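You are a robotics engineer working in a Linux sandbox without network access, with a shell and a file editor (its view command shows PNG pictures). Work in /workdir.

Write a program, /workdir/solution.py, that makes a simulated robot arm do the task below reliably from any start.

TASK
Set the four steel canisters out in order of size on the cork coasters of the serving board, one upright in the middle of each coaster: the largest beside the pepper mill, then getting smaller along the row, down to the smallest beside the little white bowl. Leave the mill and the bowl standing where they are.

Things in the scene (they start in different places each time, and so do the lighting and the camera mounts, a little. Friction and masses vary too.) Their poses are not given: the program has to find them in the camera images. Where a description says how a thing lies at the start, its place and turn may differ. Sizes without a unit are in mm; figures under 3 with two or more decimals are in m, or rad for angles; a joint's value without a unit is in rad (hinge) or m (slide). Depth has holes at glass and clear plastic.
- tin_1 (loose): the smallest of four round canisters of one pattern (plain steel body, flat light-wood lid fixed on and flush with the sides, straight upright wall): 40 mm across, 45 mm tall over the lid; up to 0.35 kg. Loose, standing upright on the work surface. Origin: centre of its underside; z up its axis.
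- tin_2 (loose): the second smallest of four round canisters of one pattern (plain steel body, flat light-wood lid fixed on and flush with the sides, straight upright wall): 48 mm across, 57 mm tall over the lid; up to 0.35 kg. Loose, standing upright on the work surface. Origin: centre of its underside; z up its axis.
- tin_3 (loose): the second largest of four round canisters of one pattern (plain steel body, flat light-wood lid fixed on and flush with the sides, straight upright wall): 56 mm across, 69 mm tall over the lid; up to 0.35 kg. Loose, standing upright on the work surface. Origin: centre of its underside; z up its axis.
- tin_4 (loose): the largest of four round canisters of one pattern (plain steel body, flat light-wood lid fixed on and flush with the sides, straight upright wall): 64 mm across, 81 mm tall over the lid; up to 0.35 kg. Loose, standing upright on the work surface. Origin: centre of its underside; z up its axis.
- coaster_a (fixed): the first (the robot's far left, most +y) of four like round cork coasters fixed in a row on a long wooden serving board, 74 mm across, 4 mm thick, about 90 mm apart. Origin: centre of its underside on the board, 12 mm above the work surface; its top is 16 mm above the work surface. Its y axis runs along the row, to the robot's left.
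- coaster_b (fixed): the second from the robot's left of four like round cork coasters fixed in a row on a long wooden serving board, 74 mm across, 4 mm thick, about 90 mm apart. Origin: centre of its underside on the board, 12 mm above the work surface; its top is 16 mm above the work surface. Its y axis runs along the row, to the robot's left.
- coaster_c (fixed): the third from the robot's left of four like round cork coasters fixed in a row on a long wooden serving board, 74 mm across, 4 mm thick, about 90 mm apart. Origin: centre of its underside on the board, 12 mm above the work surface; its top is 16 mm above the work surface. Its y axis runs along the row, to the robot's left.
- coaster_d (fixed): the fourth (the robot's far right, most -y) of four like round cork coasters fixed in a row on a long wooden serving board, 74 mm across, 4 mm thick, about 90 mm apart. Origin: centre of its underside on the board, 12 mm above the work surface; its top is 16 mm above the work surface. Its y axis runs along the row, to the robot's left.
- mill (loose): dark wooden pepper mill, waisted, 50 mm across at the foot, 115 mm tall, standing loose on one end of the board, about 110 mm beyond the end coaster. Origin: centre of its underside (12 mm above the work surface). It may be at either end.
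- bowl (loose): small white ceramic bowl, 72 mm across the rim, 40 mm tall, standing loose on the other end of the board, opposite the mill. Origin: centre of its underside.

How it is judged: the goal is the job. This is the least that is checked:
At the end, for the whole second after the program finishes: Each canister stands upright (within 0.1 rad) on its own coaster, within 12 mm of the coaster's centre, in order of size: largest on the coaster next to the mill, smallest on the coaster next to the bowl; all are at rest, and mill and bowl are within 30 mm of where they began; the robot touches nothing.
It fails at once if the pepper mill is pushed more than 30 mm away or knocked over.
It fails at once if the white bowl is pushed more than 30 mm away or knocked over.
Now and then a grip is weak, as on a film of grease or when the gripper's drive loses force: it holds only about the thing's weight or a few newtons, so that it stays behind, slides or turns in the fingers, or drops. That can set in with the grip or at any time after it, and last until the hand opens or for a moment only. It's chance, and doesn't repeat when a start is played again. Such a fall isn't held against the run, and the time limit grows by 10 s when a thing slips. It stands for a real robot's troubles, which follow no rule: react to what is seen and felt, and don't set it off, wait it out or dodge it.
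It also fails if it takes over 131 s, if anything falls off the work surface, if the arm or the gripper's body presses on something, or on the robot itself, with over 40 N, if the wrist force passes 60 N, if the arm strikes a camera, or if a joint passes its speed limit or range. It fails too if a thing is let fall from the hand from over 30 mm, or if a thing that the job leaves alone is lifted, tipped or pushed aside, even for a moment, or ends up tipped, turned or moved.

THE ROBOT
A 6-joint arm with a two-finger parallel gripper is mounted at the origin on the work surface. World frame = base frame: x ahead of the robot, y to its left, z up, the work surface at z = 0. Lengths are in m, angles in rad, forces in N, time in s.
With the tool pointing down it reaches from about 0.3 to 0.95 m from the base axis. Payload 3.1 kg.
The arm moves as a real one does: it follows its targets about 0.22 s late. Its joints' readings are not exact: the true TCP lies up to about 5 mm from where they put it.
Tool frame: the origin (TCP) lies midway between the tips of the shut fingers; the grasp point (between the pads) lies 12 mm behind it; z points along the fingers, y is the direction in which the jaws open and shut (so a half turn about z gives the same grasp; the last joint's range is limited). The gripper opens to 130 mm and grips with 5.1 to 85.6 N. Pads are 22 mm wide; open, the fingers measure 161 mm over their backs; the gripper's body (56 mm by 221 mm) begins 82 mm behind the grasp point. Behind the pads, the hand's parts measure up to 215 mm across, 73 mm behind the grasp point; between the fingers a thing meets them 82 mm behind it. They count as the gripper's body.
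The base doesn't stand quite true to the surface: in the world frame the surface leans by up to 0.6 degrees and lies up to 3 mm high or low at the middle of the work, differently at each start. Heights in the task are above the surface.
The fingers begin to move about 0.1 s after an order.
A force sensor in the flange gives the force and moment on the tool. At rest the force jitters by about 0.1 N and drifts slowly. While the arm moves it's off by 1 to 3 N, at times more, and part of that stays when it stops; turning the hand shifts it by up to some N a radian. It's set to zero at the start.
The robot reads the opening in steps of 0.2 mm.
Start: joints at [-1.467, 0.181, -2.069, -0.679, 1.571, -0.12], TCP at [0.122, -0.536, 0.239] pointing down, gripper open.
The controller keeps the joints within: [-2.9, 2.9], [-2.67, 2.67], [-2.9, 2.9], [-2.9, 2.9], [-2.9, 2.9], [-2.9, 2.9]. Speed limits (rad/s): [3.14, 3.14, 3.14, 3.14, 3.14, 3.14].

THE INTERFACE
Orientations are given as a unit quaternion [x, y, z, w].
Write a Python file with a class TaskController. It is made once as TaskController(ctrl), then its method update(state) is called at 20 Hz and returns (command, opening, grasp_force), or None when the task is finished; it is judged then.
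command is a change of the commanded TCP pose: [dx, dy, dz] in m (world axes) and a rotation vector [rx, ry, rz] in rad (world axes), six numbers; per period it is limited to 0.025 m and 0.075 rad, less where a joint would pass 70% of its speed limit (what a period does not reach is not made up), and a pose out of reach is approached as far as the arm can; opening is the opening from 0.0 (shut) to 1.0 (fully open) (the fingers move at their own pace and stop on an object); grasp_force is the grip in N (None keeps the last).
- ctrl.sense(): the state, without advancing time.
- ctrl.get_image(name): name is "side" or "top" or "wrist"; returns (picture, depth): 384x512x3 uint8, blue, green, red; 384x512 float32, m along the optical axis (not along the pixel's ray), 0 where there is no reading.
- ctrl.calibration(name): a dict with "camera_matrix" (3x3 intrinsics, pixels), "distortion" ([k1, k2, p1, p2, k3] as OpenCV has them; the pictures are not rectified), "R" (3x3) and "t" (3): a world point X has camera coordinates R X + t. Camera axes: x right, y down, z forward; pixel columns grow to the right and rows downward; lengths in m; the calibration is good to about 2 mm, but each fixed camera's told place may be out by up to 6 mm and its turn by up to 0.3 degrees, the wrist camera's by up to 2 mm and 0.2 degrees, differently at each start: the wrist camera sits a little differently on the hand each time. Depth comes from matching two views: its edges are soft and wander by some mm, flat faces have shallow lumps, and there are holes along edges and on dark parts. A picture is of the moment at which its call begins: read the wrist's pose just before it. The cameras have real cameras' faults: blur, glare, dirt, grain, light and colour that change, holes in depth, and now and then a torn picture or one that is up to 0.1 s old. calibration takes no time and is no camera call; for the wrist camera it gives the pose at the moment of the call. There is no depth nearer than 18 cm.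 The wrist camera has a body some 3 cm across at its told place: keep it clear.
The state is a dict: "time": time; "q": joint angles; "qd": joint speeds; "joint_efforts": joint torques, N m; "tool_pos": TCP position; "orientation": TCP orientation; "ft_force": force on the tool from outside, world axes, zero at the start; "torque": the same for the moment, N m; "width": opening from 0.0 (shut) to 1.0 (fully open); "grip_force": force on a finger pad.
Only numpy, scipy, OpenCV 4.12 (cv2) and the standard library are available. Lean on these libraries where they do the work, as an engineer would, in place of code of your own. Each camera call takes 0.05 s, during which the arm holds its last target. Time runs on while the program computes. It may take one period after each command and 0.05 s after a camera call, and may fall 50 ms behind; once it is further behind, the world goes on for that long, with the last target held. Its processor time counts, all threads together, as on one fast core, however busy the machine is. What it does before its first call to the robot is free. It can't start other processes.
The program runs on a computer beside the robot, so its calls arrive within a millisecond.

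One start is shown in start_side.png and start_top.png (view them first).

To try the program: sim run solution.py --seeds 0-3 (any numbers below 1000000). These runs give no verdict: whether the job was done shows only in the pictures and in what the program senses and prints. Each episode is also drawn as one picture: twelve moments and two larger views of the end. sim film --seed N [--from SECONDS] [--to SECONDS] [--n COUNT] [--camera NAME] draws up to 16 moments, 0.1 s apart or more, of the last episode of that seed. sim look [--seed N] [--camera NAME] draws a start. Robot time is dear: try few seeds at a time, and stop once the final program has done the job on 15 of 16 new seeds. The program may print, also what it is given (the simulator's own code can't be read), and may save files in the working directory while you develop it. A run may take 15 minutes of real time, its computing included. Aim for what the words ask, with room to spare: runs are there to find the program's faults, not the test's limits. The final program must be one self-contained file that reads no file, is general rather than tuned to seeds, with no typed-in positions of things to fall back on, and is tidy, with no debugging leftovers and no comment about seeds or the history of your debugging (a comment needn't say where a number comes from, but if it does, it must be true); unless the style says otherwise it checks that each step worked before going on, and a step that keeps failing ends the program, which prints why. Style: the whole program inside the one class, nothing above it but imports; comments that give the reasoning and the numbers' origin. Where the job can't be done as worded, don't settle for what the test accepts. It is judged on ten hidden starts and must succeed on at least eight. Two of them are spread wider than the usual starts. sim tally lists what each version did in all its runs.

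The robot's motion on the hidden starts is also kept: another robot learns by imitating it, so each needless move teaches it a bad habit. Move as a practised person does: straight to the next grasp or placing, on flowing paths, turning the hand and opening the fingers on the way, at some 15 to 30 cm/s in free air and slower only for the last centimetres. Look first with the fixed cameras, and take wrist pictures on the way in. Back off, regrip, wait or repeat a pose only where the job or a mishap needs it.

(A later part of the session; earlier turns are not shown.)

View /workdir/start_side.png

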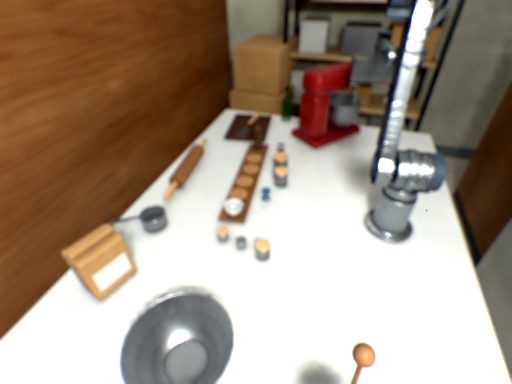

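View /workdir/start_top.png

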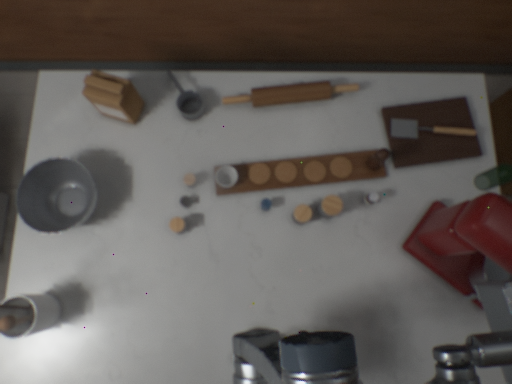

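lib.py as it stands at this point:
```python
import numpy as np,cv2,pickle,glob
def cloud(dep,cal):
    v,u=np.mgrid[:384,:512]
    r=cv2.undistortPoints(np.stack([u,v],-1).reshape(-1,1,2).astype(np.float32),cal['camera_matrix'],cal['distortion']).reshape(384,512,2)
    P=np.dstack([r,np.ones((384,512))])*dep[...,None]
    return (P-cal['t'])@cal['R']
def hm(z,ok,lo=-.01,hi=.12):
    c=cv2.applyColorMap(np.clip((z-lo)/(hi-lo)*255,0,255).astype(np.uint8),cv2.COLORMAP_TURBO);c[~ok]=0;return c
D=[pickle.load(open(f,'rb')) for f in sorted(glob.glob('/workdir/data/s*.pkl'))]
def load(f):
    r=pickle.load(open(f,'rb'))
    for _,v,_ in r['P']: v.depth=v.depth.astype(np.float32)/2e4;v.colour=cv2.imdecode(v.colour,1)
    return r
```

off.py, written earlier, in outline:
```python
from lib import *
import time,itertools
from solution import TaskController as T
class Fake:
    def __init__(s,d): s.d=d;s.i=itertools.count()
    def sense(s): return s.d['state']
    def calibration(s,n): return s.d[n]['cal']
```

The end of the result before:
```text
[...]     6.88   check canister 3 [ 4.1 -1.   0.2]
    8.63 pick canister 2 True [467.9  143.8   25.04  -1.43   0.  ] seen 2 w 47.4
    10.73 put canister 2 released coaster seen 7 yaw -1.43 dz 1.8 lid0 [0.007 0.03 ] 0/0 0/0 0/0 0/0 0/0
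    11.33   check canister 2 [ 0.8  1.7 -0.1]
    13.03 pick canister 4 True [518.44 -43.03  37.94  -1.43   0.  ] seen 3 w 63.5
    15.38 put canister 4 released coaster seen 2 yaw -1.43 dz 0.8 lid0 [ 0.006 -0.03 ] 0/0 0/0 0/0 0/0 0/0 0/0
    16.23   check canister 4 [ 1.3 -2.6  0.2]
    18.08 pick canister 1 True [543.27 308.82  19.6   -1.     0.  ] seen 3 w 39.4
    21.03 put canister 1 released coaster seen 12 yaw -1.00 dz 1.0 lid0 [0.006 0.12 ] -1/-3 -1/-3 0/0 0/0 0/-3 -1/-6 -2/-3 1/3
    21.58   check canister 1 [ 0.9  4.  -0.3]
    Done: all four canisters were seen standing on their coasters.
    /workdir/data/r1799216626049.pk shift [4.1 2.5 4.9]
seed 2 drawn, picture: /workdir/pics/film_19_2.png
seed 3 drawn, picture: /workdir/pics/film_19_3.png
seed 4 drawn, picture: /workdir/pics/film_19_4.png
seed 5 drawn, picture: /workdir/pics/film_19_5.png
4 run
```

```bash
cd /workdir; cat > t4.py <<'E'
from lib import *
import sys
T=[]
for f in sorted(glob.glob('data/r*.pk')):
    r=load(f);last=None;G={}
    for st,v,h in r['P']:
        if h:G.setdefault(h,[]).append(v)
    for h,L in G.items(): T+= [cv2.resize(v.colour[150:270,130:330],None,fx=1.25,fy=1.25) for v in (L[0],L[-1])]
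cv2.imwrite('m.png',np.vstack([np.hstack(T[8*k:8*k+8]) for k in range(len(T)//8)]))
r=load('data/r1799216626049.pk')
np.set_printoptions(suppress=True,precision=1,linewidth=200)
L=r['L']
for a,b in zip(L[50:150],L[51:]):
    st=b[0];print('%.2f'%st['time'],st['tool_pos']*1e3,b[1][:3]*1e3,'v %.0f'%(np.linalg.norm(st['tool_pos']-a[0]['tool_pos'])/(st['time']-a[0]['time'])*1e3),st['ft_force'],'%.1f %.1f'%(st['width']*130,st['grip_force']),b[4][:3]*1e3,'%.3f'%b[5])
E
python3 t4.py
```

View /workdir/m.png

View /workdir/pics/film_19_5.png

```text
3.18 [ 350.1 -244.8   30.3] [ 351.7 -244.    28.5] v 6 [ 0.3 -0.4  0.7] 65.6 0.0 [-2.2  1.5 -3.5] 0.000
3.23 [ 349.9 -245.2   30.2] [ 351.7 -244.    32.5] v 8 [ 0.1 -1.   2.7] 55.5 22.0 [-2.1  1.5 -3.6] 0.066
3.38 [ 350.1 -245.4   30.2] [ 351.7 -244.    37.5] v 2 [-0.2 -0.5  3. ] 55.5 22.0 [-2.   1.6 -3.7] 0.000
3.43 [ 350.1 -245.3   30.1] [ 352.6 -243.4   43.6] v 3 [ 0.2 -0.8  0.7] 55.5 12.7 [-1.9  1.7 -3.8] 0.000
3.48 [ 349.4 -244.7   30.4] [ 355.8 -241.    49.2] v 18 [-0.5 -0.5 -2. ] 55.5 12.0 [-1.8  1.7 -3.9] 0.000
3.53 [ 348.7 -244.    32. ] [ 361.7 -236.6   54. ] v 38 [ 0.1 -0.1 -2. ] 55.5 11.9 [-1.6  1.7 -3.9] 0.000
3.58 [ 348.3 -243.6   34.9] [ 379.9 -223.1   60.5] v 59 [-0.1 -0.4 -3. ] 55.5 22.0 [-1.4  1.8 -4. ] 0.019
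3.68 [ 351.  -242.6   42.9] [ 390.7 -215.2   62.3] v 85 [ 0.6 -0.  -1.4] 55.5 22.0 [-1.1  1.8 -4. ] 0.000
3.73 [ 354.  -240.6   46.4] [ 401.5 -207.2   63.5] v 100 [-2.3 -2.3 -3.6] 55.5 22.0 [-1.   1.8 -4. ] 0.001
3.78 [ 360.2 -236.3   50. ] [ 412.5 -199.5   64.6] v 165 [-0.8 -1.6 -2.1] 55.5 22.0 [-0.9  1.8 -4. ] 0.000
3.83 [ 368.2 -231.    53.3] [ 423.7 -192.    65.7] v 203 [ 0.  -2.  -2.8] 55.5 22.0 [-0.8  1.8 -3.9] 0.000
3.88 [ 377.3 -224.8   56.1] [ 446.5 -177.7   67.8] v 228 [ 0.2 -0.6 -2.3] 55.5 22.0 [-0.8  1.9 -3.8] 0.017
3.98 [ 397.  -210.9   60.2] [ 458.1 -170.9   68.8] v 245 [ 1.9 -0.5 -1.2] 55.5 22.0 [-0.7  1.9 -3.7] 0.001
4.03 [ 406.8 -202.9   61.6] [ 469.9 -164.4   69.9] v 254 [ 2.4  2.  -1.1] 55.5 22.0 [-0.7  1.9 -3.6] 0.000
4.08 [ 416.5 -197.4   62.8] [ 481.8 -158.1   70.9] v 224 [ 0.5 -0.3 -1.8] 55.5 22.0 [-0.6  1.9 -3.5] 0.000
4.13 [ 428.  -190.9   64.1] [ 493.8 -151.9   72. ] v 265 [-0.9  0.1 -2.7] 55.5 22.0 [-0.6  2.  -3.4] 0.000
4.18 [ 439.8 -184.2   65.6] [ 518.  -140.3   74. ] v 274 [ 0.2 -0.6 -2.3] 55.5 22.0 [-0.5  2.2 -3.4] 0.019
4.28 [ 464.7 -168.6   69.2] [ 530.3 -134.7   75. ] v 296 [ 1.3  0.6 -0.8] 55.5 22.0 [-0.5  2.2 -3.4] 0.000
4.33 [ 474.7 -163.2   70.3] [ 542.6 -129.4   76.1] v 228 [-0.6  0.2 -0.6] 55.5 22.0 [-0.5  2.3 -3.4] 0.000
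4.38 [ 485.9 -158.2   71.2] [ 555.1 -124.2   77.1] v 246 [ 0.2 -0.6 -1.2] 55.5 22.0 [-0.4  2.4 -3.3] 0.000
4.43 [ 498.5 -152.7   72.4] [ 567.3 -118.5   78.1] v 276 [ 1.  -0.1 -1.1] 55.5 22.0 [-0.4  2.6 -3.4] 0.000
4.48 [ 511.4 -146.8   73.6] [ 590.1 -104.3   80.2] v 286 [-0.1  0.5 -2.1] 55.5 22.0 [-0.4  2.7 -3.4] 0.017
4.58 [ 536.8 -133.1   75.8] [600.4 -95.7  81.3] v 289 [ 2.  -0.9 -1.3] 55.5 22.0 [-0.3  2.8 -3.4] 0.001
4.63 [ 547.4 -127.3   76.6] [609.8 -86.1  82.4] v 243 [ 0.2 -0.2 -2.6] 55.5 22.0 [-0.3  2.8 -3.4] 0.000
4.68 [ 558.5 -122.7   77.4] [618.1 -75.5  83.5] v 240 [ 0.1 -0.4 -2.9] 55.5 22.0 [-0.3  2.8 -3.4] 0.001
4.73 [ 570.3 -116.7   78.6] [625.3 -64.1  84.6] v 266 [ 0.4 -0.1 -1.7] 55.5 22.0 [-0.2  3.  -3.4] 0.000
4.78 [ 582.1 -108.1   79.8] [635.8 -39.4  86.8] v 292 [-0.5 -1.3 -2.1] 55.5 22.0 [-0.1  3.1 -3.4] 0.020
4.88 [602.1 -89.3  82.1] [639.2 -26.4  87.8] v 275 [-0.1  0.7 -2.5] 55.5 22.0 [-0.   3.1 -3.4] 0.000
4.93 [609.8 -79.1  83. ] [641.6 -13.1  88.7] v 258 [-0.3  0.  -2.2] 55.5 22.0 [ 0.1  3.1 -3.4] 0.000
4.98 [616.9 -68.7  83.9] [643.    0.3  89.7] v 253 [-0.1 -0.8 -2.3] 55.5 22.0 [ 0.2  3.  -3.4] 0.000
5.03 [623.2 -58.3  85.1] [643.5  13.7  90.5] v 244 [ 1.4 -0.2 -2.2] 55.5 22.0 [ 0.3  3.1 -3.4] 0.000
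5.08 [628.8 -45.   86.2] [643.   42.8  92. ] v 289 [ 1.3  1.  -1.9] 55.5 22.0 [ 0.4  3.  -3.4] 0.018
5.18 [636.3 -17.   88.2] [642.7  57.6  92. ] v 291 [ 1.7 -1.3 -0.9] 55.5 22.0 [ 0.5  3.  -3.4] 0.000
5.23 [638.3  -4.7  89. ] [642.5  71.1  91.1] v 250 [ 1.1 -1.  -1.9] 55.5 22.0 [ 0.6  2.8 -3.4] 0.000
5.28 [639.7   6.4  89.7] [642.2  82.1  89.2] v 224 [ 0.9 -1.3 -2. ] 55.5 22.0 [ 0.7  2.8 -3.4] 0.000
5.33 [640.8  19.6  90.4] [642.1  90.6  86.1] v 264 [ 1.4 -0.6 -2.6] 55.5 22.0 [ 0.8  2.9 -3.4] 0.000
5.38 [641.5  35.1  90.6] [642.   98.1  76.9] v 310 [ 1.   0.1 -2.7] 55.5 22.0 [ 0.9  2.8 -3.3] 0.023
5.48 [641.5  64.   89.2] [642.1  98.5  70.3] v 289 [ 0.6  2.5 -2.2] 55.5 22.0 [ 0.9  2.8 -3.3] 0.000
5.53 [641.2  73.3  87.4] [642.2  98.7  64. ] v 189 [ 0.9  0.1 -1.7] 55.5 22.0 [ 0.9  2.8 -3.3] 0.000
5.58 [641.1  81.1  84.3] [642.2  98.8  59.3] v 169 [ 1.3  1.  -1.9] 55.5 22.0 [ 0.9  2.8 -3.3] 0.000
5.63 [641.4  86.9  80.2] [642.3  98.9  55.9] v 141 [-0.1  0.2 -1.3] 55.5 22.0 [ 0.9  2.8 -3.3] 0.001
5.68 [641.9  90.9  75.6] [641.8  99.2  51.2] v 124 [ 0.7  0.1 -1.5] 55.5 22.0 [ 0.9  2.8 -3.3] 0.024
5.78 [643.1  95.4  66.9] [641.5  99.5  49.7] v 98 [ 0.3 -0.  -1.5] 55.5 22.0 [ 0.9  2.8 -3.3] 0.000
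5.83 [643.9  96.6  63.8] [641.3  99.7  48.6] v 69 [ 0.2 -0.5 -1. ] 55.5 22.0 [ 0.9  2.8 -3.3] 0.000
5.88 [644.4  97.4  60.8] [641.2  99.8  47.7] v 62 [ 0.7 -0.1 -0.9] 55.5 22.0 [ 0.9  2.8 -3.3] 0.001
5.93 [644.   98.   57.7] [641.1  99.8  47.1] v 63 [ 0.2 -0.  -1.6] 55.5 22.0 [ 0.9  2.8 -3.3] 0.000
5.98 [643.6  98.5  55.2] [641.   99.9  46.4] v 54 [ 0.4 -0.2 -1.5] 55.5 22.0 [ 0.9  2.8 -3.3] 0.001
6.03 [643.2  98.9  53.1] [641.   99.9  45.8] v 42 [ 0.7 -0.2 -2.3] 55.5 22.0 [ 0.9  2.8 -3.3] 0.000
6.08 [643.4  98.9  52.2] [641.   99.9  52.2] v 19 [-1.5 -0.8  3.7] 55.5 22.0 [ 0.9  2.8 -3.3] 0.000
6.13 [644.1  99.   52.1] [641.   99.9  52.2] v 14 [-4.7 -0.9 12.7] 55.5 22.0 [ 0.9  2.8 -3.3] 0.000
6.18 [644.3  99.1  52.2] [641.   99.9  52.2] v 5 [-3.9 -1.1 11. ] 55.5 22.0 [ 0.9  2.8 -3.3] 0.000
6.23 [643.7  99.3  51.5] [641.   99.9  53.8] v 18 [-0.7 -0.6 -1.4] 61.9 0.0 [ 0.7  2.8 -3.5] 0.008
6.28 [643.7  99.6  51.7] [641.   99.9  56.3] v 7 [ 1.4 -0.3  1.2] 73.7 0.0 [ 0.5  2.8 -3.7] 0.000
6.33 [643.   99.8  51.3] [641.   99.9  61.2] v 17 [ 0.4 -0.4 -0.3] 80.4 0.0 [ 0.4  2.8 -3.8] 0.000
6.38 [642.5  99.9  51.8] [641.   99.9  68.2] v 14 [ 0.8 -0.3 -0.1] 82.8 0.0 [ 0.3  2.8 -3.8] 0.001
6.43 [642.   99.9  53.1] [641.   99.9  77.2] v 28 [ 0.5  0.4 -0.7] 83.6 0.0 [ 0.3  2.8 -3.8] 0.001
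6.48 [641.2  99.9  55.3] [641.   99.9  88.2] v 47 [ 1.6 -0.7 -0.8] 83.9 0.0 [ 0.3  2.8 -3.9] 0.001
6.53 [640.2  99.9  58.7] [641.   99.9  99.5] v 71 [ 0.5 -0.3 -1.9] 83.9 0.0 [ 0.3  2.8 -3.9] 0.000
6.58 [639.7 100.   63.9] [640.6 100.  108.8] v 104 [ 0.3 -0.8 -1.7] 83.9 0.0 [ 0.4  2.8 -4. ] 0.000
6.63 [639.9 100.   71.1] [638.2 100.6 115.7] v 145 [ 1.  -0.2 -0.9] 83.9 0.0 [ 0.4  2.8 -4.1] 0.000
6.68 [640.3 100.1  79.6] [633.7 101.8 120.1] v 169 [ 0.6  0.4 -0.5] 84.1 0.0 [ 0.5  2.8 -4.2] 0.000
6.73 [640.4 100.2  88.4] [626.8 103.5 122.5] v 177 [ 0.2 -1.   0.7] 84.1 0.0 [ 0.5  2.8 -4.3] 0.000
6.78 [639.8 100.5  96.9] [617.6 105.9 122.6] v 169 [ 0.5 -0.8 -0.3] 84.1 0.0 [ 0.6  2.8 -4.4] 0.001
6.83 [638.4 101.  104.4] [593.4 112.1 121.4] v 154 [ 0.3 -1.  -1.8] 84.1 0.0 [ 0.5  2.7 -4.5] 0.015
6.93 [632.5 102.7 115.9] [580.3 115.6 120.7] v 131 [ 1.5 -0.2  0.3] 84.1 0.0 [ 0.5  2.7 -4.6] 0.000
6.98 [626.4 103.8 118.3] [567.1 119.  120.1] v 134 [ 2.7 -0.4  0.6] 84.1 0.0 [ 0.5  2.7 -4.6] 0.000
7.03 [616.9 104.8 119. ] [554.  122.3 119.4] v 191 [ 2.8 -1.3 -0.2] 79.4 0.0 [ 0.7  2.7 -4.6] 0.000
7.08 [606.2 106.6 119.5] [541.  125.7 118.8] v 218 [ 0.6 -1.1 -0.1] 77.2 0.0 [ 0.8  2.8 -4.5] 0.000
7.13 [594.6 110.  119.7] [527.9 129.1 118.1] v 242 [ 0.3 -0.9  0.5] 76.4 0.0 [ 1.   2.9 -4.5] 0.000
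7.18 [582.4 113.6 119.6] [514.8 132.4 117.4] v 253 [-0.4  0.1  0.7] 76.1 0.0 [ 1.1  2.9 -4.4] 0.000
7.23 [569.9 117.3 119.3] [501.9 135.7 116.8] v 261 [ 0.9 -0.5  0.6] 76.1 0.0 [ 1.2  3.  -4.4] 0.000
7.28 [557.2 121.1 118.9] [490.5 138.6 116.2] v 266 [ 0.8 -0.5  0.4] 76.1 0.0 [ 1.3  3.  -4.4] 0.000
7.33 [544.3 125.2 118.4] [481.2 141.  114.9] v 270 [ 0.1 -0.   0.9] 75.9 0.0 [ 1.4  2.9 -4.3] 0.000
7.38 [531.5 129.5 117.9] [470.  143.8 106.3] v 270 [ 1.6 -1.4  0.3] 75.9 0.0 [ 1.5  2.8 -4.3] 0.015
7.48 [508.4 135.5 116.5] [467.8 144.3  98.7] v 239 [0.6 0.2 0.3] 75.9 0.0 [ 1.4  2.7 -4.3] 0.001
7.53 [499.7 137.7 115.6] [467.5 144.3  90.4] v 181 [ 0.5 -0.2  1.8] 75.9 0.0 [ 1.4  2.7 -4.3] 0.000
7.58 [491.7 139.8 113. ] [467.6 144.1  74.3] v 174 [ 0.4 -0.9  0.7] 75.9 0.0 [ 1.2  2.6 -4.2] 0.014
7.68 [480.  142.4 104.8] [467.6 144.   66.3] v 145 [-1.2 -0.4 -0.1] 75.9 0.0 [ 1.   2.6 -4.2] 0.001
7.73 [476.9 143.3 100. ] [467.7 143.9  58.2] v 117 [0.2 0.4 1.6] 75.9 0.0 [ 0.8  2.6 -4.1] 0.001
7.78 [474.7 143.7  93.2] [467.8 143.9  42.1] v 141 [ 0.2 -0.3  1.3] 75.9 0.0 [ 0.6  2.6 -4.1] 0.014
7.88 [471.5 144.   78. ] [467.8 143.8  34.9] v 156 [ 1.  -0.6 -0. ] 75.9 0.0 [ 0.4  2.5 -4.1] 0.001
7.93 [471.2 144.1  71.3] [467.8 143.8  29.6] v 134 [ 1.2 -0.2  1.2] 75.9 0.0 [ 0.3  2.5 -4.1] 0.001
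7.98 [470.9 144.2  63.4] [467.9 143.8  26.6] v 158 [ 0.7 -0.1  0.6] 75.9 0.0 [ 0.1  2.5 -4.1] 0.001
8.03 [470.3 144.1  55.2] [467.9 143.8  25.2] v 163 [ 0.8  0.5 -0.2] 75.9 0.0 [-0.   2.5 -4.1] 0.001
8.08 [469.8 144.   47.8] [467.9 143.8  25. ] v 149 [ 1.  -0.4  0.1] 75.9 0.0 [-0.2  2.5 -4.1] 0.001
8.13 [469.3 144.   41.7] [467.9 143.8  25. ] v 124 [ 0.8  0.  -0.2] 75.9 0.0 [-0.2  2.5 -4.1] 0.000
8.18 [469.  143.9  36.9] [467.9 143.8  25. ] v 96 [ 0.8 -0.7 -0.2] 75.9 0.0 [-0.2  2.5 -4.1] 0.000
8.23 [468.8 143.9  33.5] [467.9 143.8  25. ] v 68 [ 0.8 -0.1 -0.4] 75.9 0.0 [-0.2  2.5 -4.1] 0.000
8.28 [468.7 143.9  31.2] [467.9 143.8  25. ] v 47 [ 0.4 -0.2 -0.2] 75.9 0.0 [-0.2  2.5 -4.1] 0.000
8.33 [468.6 143.9  29.5] [467.9 143.8  25. ] v 33 [0.6 0.1 0.7] 75.9 0.0 [-0.2  2.5 -4.1] 0.000
8.38 [468.5 143.9  28.4] [467.9 143.8  25. ] v 23 [ 0.8 -0.4 -0.2] 75.9 0.0 [-0.2  2.5 -4.1] 0.000
8.43 [468.4 143.9  27.5] [467.9 143.8  25. ] v 16 [ 0.9 -0.3  0.6] 75.9 0.0 [-0.2  2.5 -4.1] 0.000
8.48 [468.4 143.9  27. ] [467.9 143.8  25. ] v 11 [ 0.7 -0.1  0.5] 69.6 0.0 [-0.2  2.5 -4.1] 0.001
8.53 [468.3 143.9  26.6] [467.9 143.8  25. ] v 8 [0.8 0.  0.5] 57.4 0.0 [-0.2  2.5 -4.1] 0.000
8.58 [468.3 143.8  26.3] [467.9 143.8  29. ] v 5 [0.5 0.  2.5] 47.4 22.0 [-0.2  2.5 -4.2] 0.048
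8.73 [468.5 143.9  26.3] [467.9 143.8  34. ] v 2 [-0.5 -0.4  6.6] 47.4 22.0 [-0.2  2.5 -4.3] 0.000
8.78 [468.5 143.9  26.3] [468.4 143.4  41. ] v 0 [-0.3 -0.3  6.1] 47.4 22.0 [-0.3  2.5 -4.4] 0.000
8.83 [467.9 143.8  26.5] [471.  141.5  47.9] v 14 [ 0.8 -0.3 -0.8] 47.4 22.0 [-0.3  2.5 -4.4] 0.000
8.88 [467.  143.6  28. ] [475.7 138.   53.4] v 35 [ 0.8 -0.1 -1.1] 47.4 22.0 [-0.2  2.5 -4.4] 0.000
8.93 [466.2 143.5  31.1] [492.2 125.6  59.6] v 64 [-0.3 -0.1 -1.2] 47.4 22.0 [-0.1  2.5 -4.4] 0.022
```

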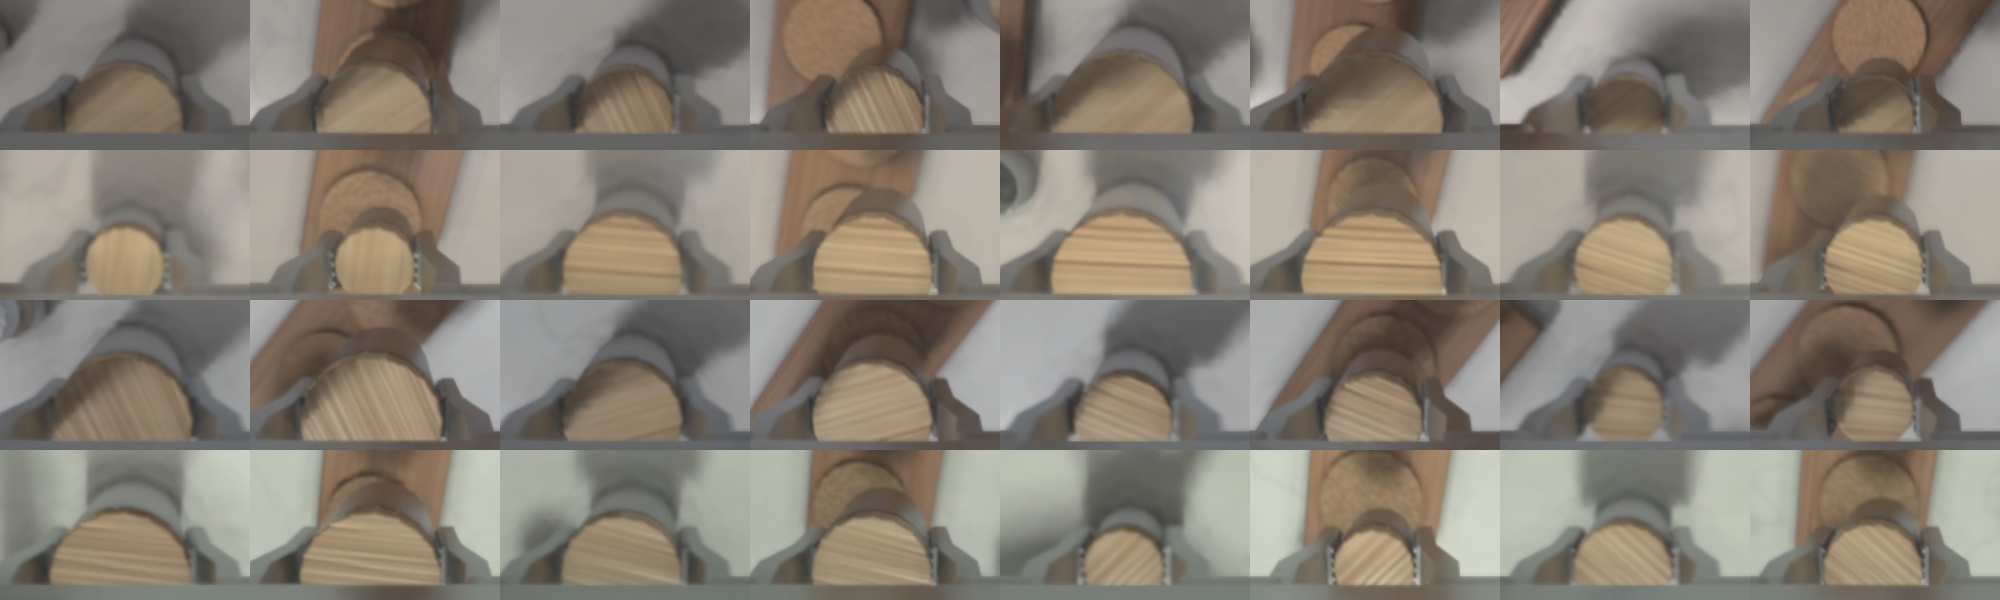

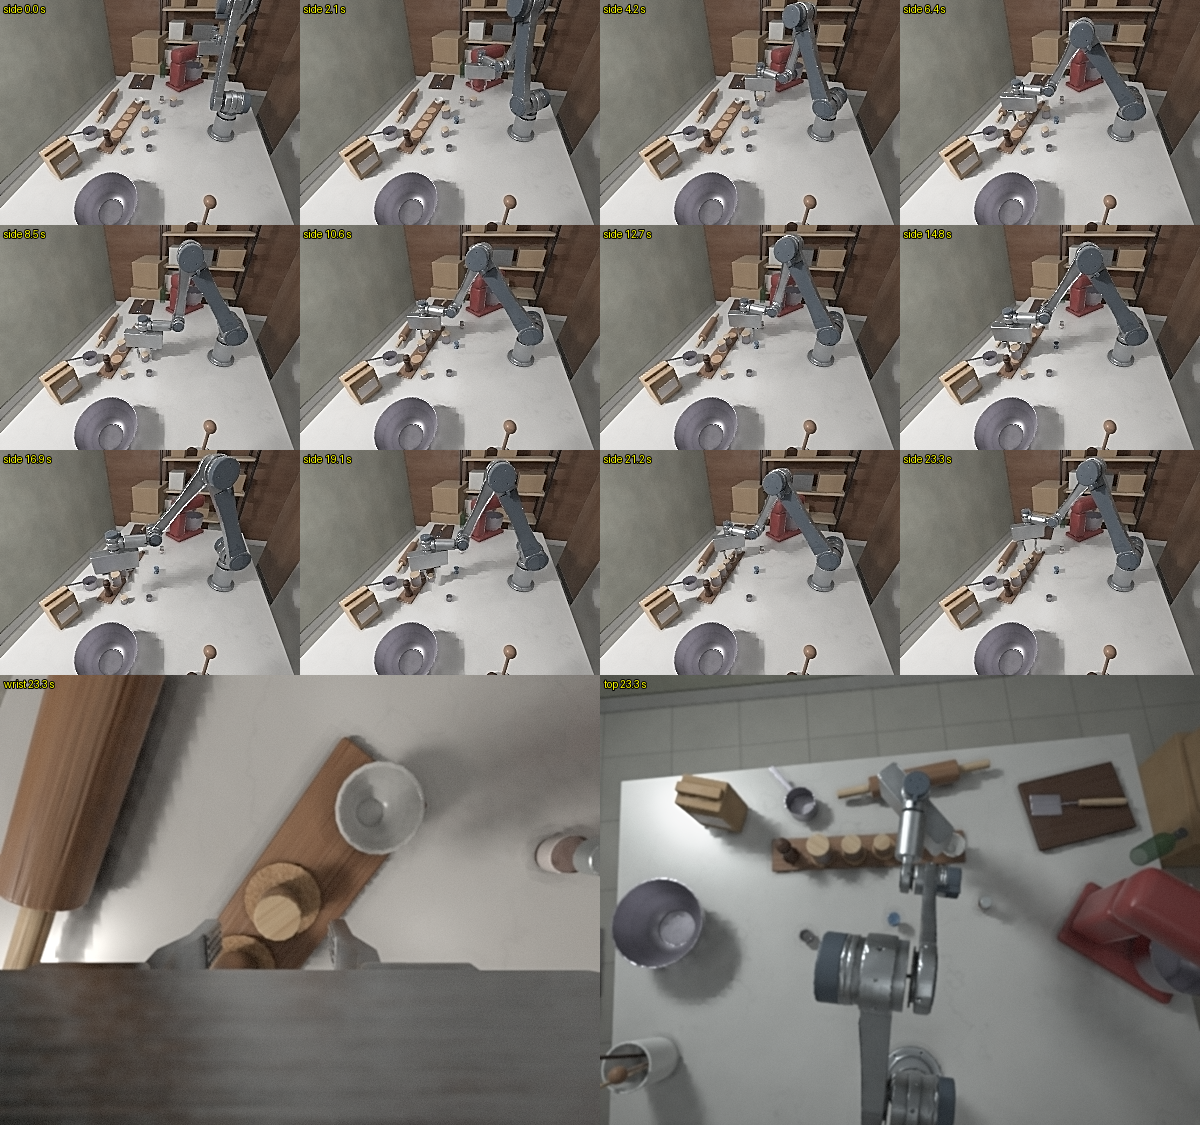

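```bash
cd /workdir; cat > t5.py <<'E'
from off import *
np.set_printoptions(suppress=True,precision=1,linewidth=200)
for f,name in (('data/r1799216626114.pk','canister 4'),('data/r1799216626050.pk','canister 3'),('data/r1799216626049.pk','canister 3'),('data/r1799216626051.pk','canister 4')):
  r=load(f);c=T(Fake(D[0]));c.tins=r['tins'];c.sightings=r['S'];t=[t for t in c.tins if t.name==name][0];k=t.coaster
  mr=c.match_ring
  def m(*a):
    q=mr(*a);c.last=q;return q
  c.match_ring=m
  print(f,[(o*1e3) for a,_,o in r['S'] if a is k][:3],[(o*1e3) for a,_,o in r['S'] if a is t][:3])
  for st,v,h in r['P']:
    if h==name:
      c.last=None;c.fit_disc(v,c.located(k),.037,.004);print((v.tool[0]-c.located(k))*1e3,c.project(v,c.located(k))[0],c.last and (c.last[0]*1e3,round(c.last[1],2),round(c.last[2],2)))
E
python3 t5.py
```

```text
data/r1799216626114.pk [array([8. , 1.6, 5.5]), array([7.9, 1.5, 6. ]), array([7.5, 1.6, 6.6])] [array([11.4, -1.5,  6. ]), array([12.4, -1.5,  5.9]), array([12. , -1.4,  5.7])]
[ -86.8 -220.3   22.7] [143.6 420.5] None
[ -86.8 -220.4   22.6] [143.6 420.6] None
[ -89.  -219.6   26.2] [142.5 416.5] None
[ -99.8 -186.9   51.1] [139.5 370.3] None
[-104.3 -114.6   63.4] [135.2 303.8] None
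[-68. -49.  75.] [171.4 241.7] None
[-12.5 -10.8  76.1] [226.8 207.6] (array([-1., -1.]), np.float32(0.78), np.float32(0.23))
data/r1799216626050.pk [array([-4.7,  4.6,  0.2]), array([-4.5,  4. ,  0.7]), array([-5.5,  4. ,  0.5])] [array([-1. ,  1.7,  0.7]), array([-1.8,  1.7,  0.8]), array([-2. ,  1.8,  0.6])]
[-175.5 -123.2   12. ] [ 20.1 325.8] None
[-175.4 -123.3   12. ] [ 20.3 325.8] None
[-177.9 -122.3   16.6] [ 20.9 321.5] None
[-151.3 -108.3   40.9] [ 66.5 297.6] None
[-89.6 -66.6  57.8] [138.6 257.2] (array([-1., -2.]), np.float32(0.82), np.float32(0.21))
[-27.4 -22.1  70.3] [208.8 217.3] (array([-1., -1.]), np.float32(0.79), np.float32(0.21))
data/r1799216626049.pk [array([3. , 3.5, 4. ]), array([2.4, 4.2, 4.6]), array([2.7, 2.5, 5.2])] [array([ 4.4, -4.6,  4.4]), array([ 4.4, -4.6,  4.2]), array([ 4.4, -3.5,  3.9])]
[-290.3 -345.1   11.5] [-65.5 483.6] None
[-290.2 -345.2   11.5] [-64.5 483. ] None
[-291.9 -343.5   16.2] [-60.7 475.8] None
[-262.9 -324.7   37.4] [-16.5 445.3] None
[-200.4 -284.    46.8] [ 38.3 418.5] None
[-128.8 -246.6   54.9] [101.  397.3] None
[ -58.2 -208.    61.1] [165.1 374.8] None
[ -11.5 -144.9   67.5] [212.5 328.5] None
[  1.3 -64.8  71.9] [232.7 260.8] None
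[ 1.6 -8.9 56.8] [238.7 212.5] (array([0., 0.]), np.float32(0.8), np.float32(0.36))
data/r1799216626051.pk [array([0.7, 7.7, 4.6]), array([0.8, 8.7, 3.5]), array([0.1, 8.9, 5. ])] [array([3. , 1.3, 3.1]), array([3.4, 2.7, 2.9]), array([3.9, 2.3, 2.7])]
[-254.2 -372.6   18.1] [-229.7  318.4] None
[-254.2 -372.9   18. ] [-228.5  317.8] None
[-256.9 -371.3   22.6] [-221.6  312.1] None
[-249.6 -358.6   66.8] [-139.4  283.4] None
[-222.2 -299.6   86.4] [-70.9 254.1] None
[-179.9 -232.8   88.7] [-14.9 237.9] (array([ 0., -2.]), np.float32(0.57), np.float32(0.36))
[-127.8 -172.2   87.5] [ 48.2 231.8] (array([0., 0.]), np.float32(0.76), np.float32(0.63))
[ -74.9 -110.    86.2] [118.2 223.8] (array([0., 0.]), np.float32(0.78), np.float32(0.46))
[-27.  -44.2  83.5] [191.5 209.8] (array([0., 2.]), np.float32(0.8), np.float32(0.24))
```

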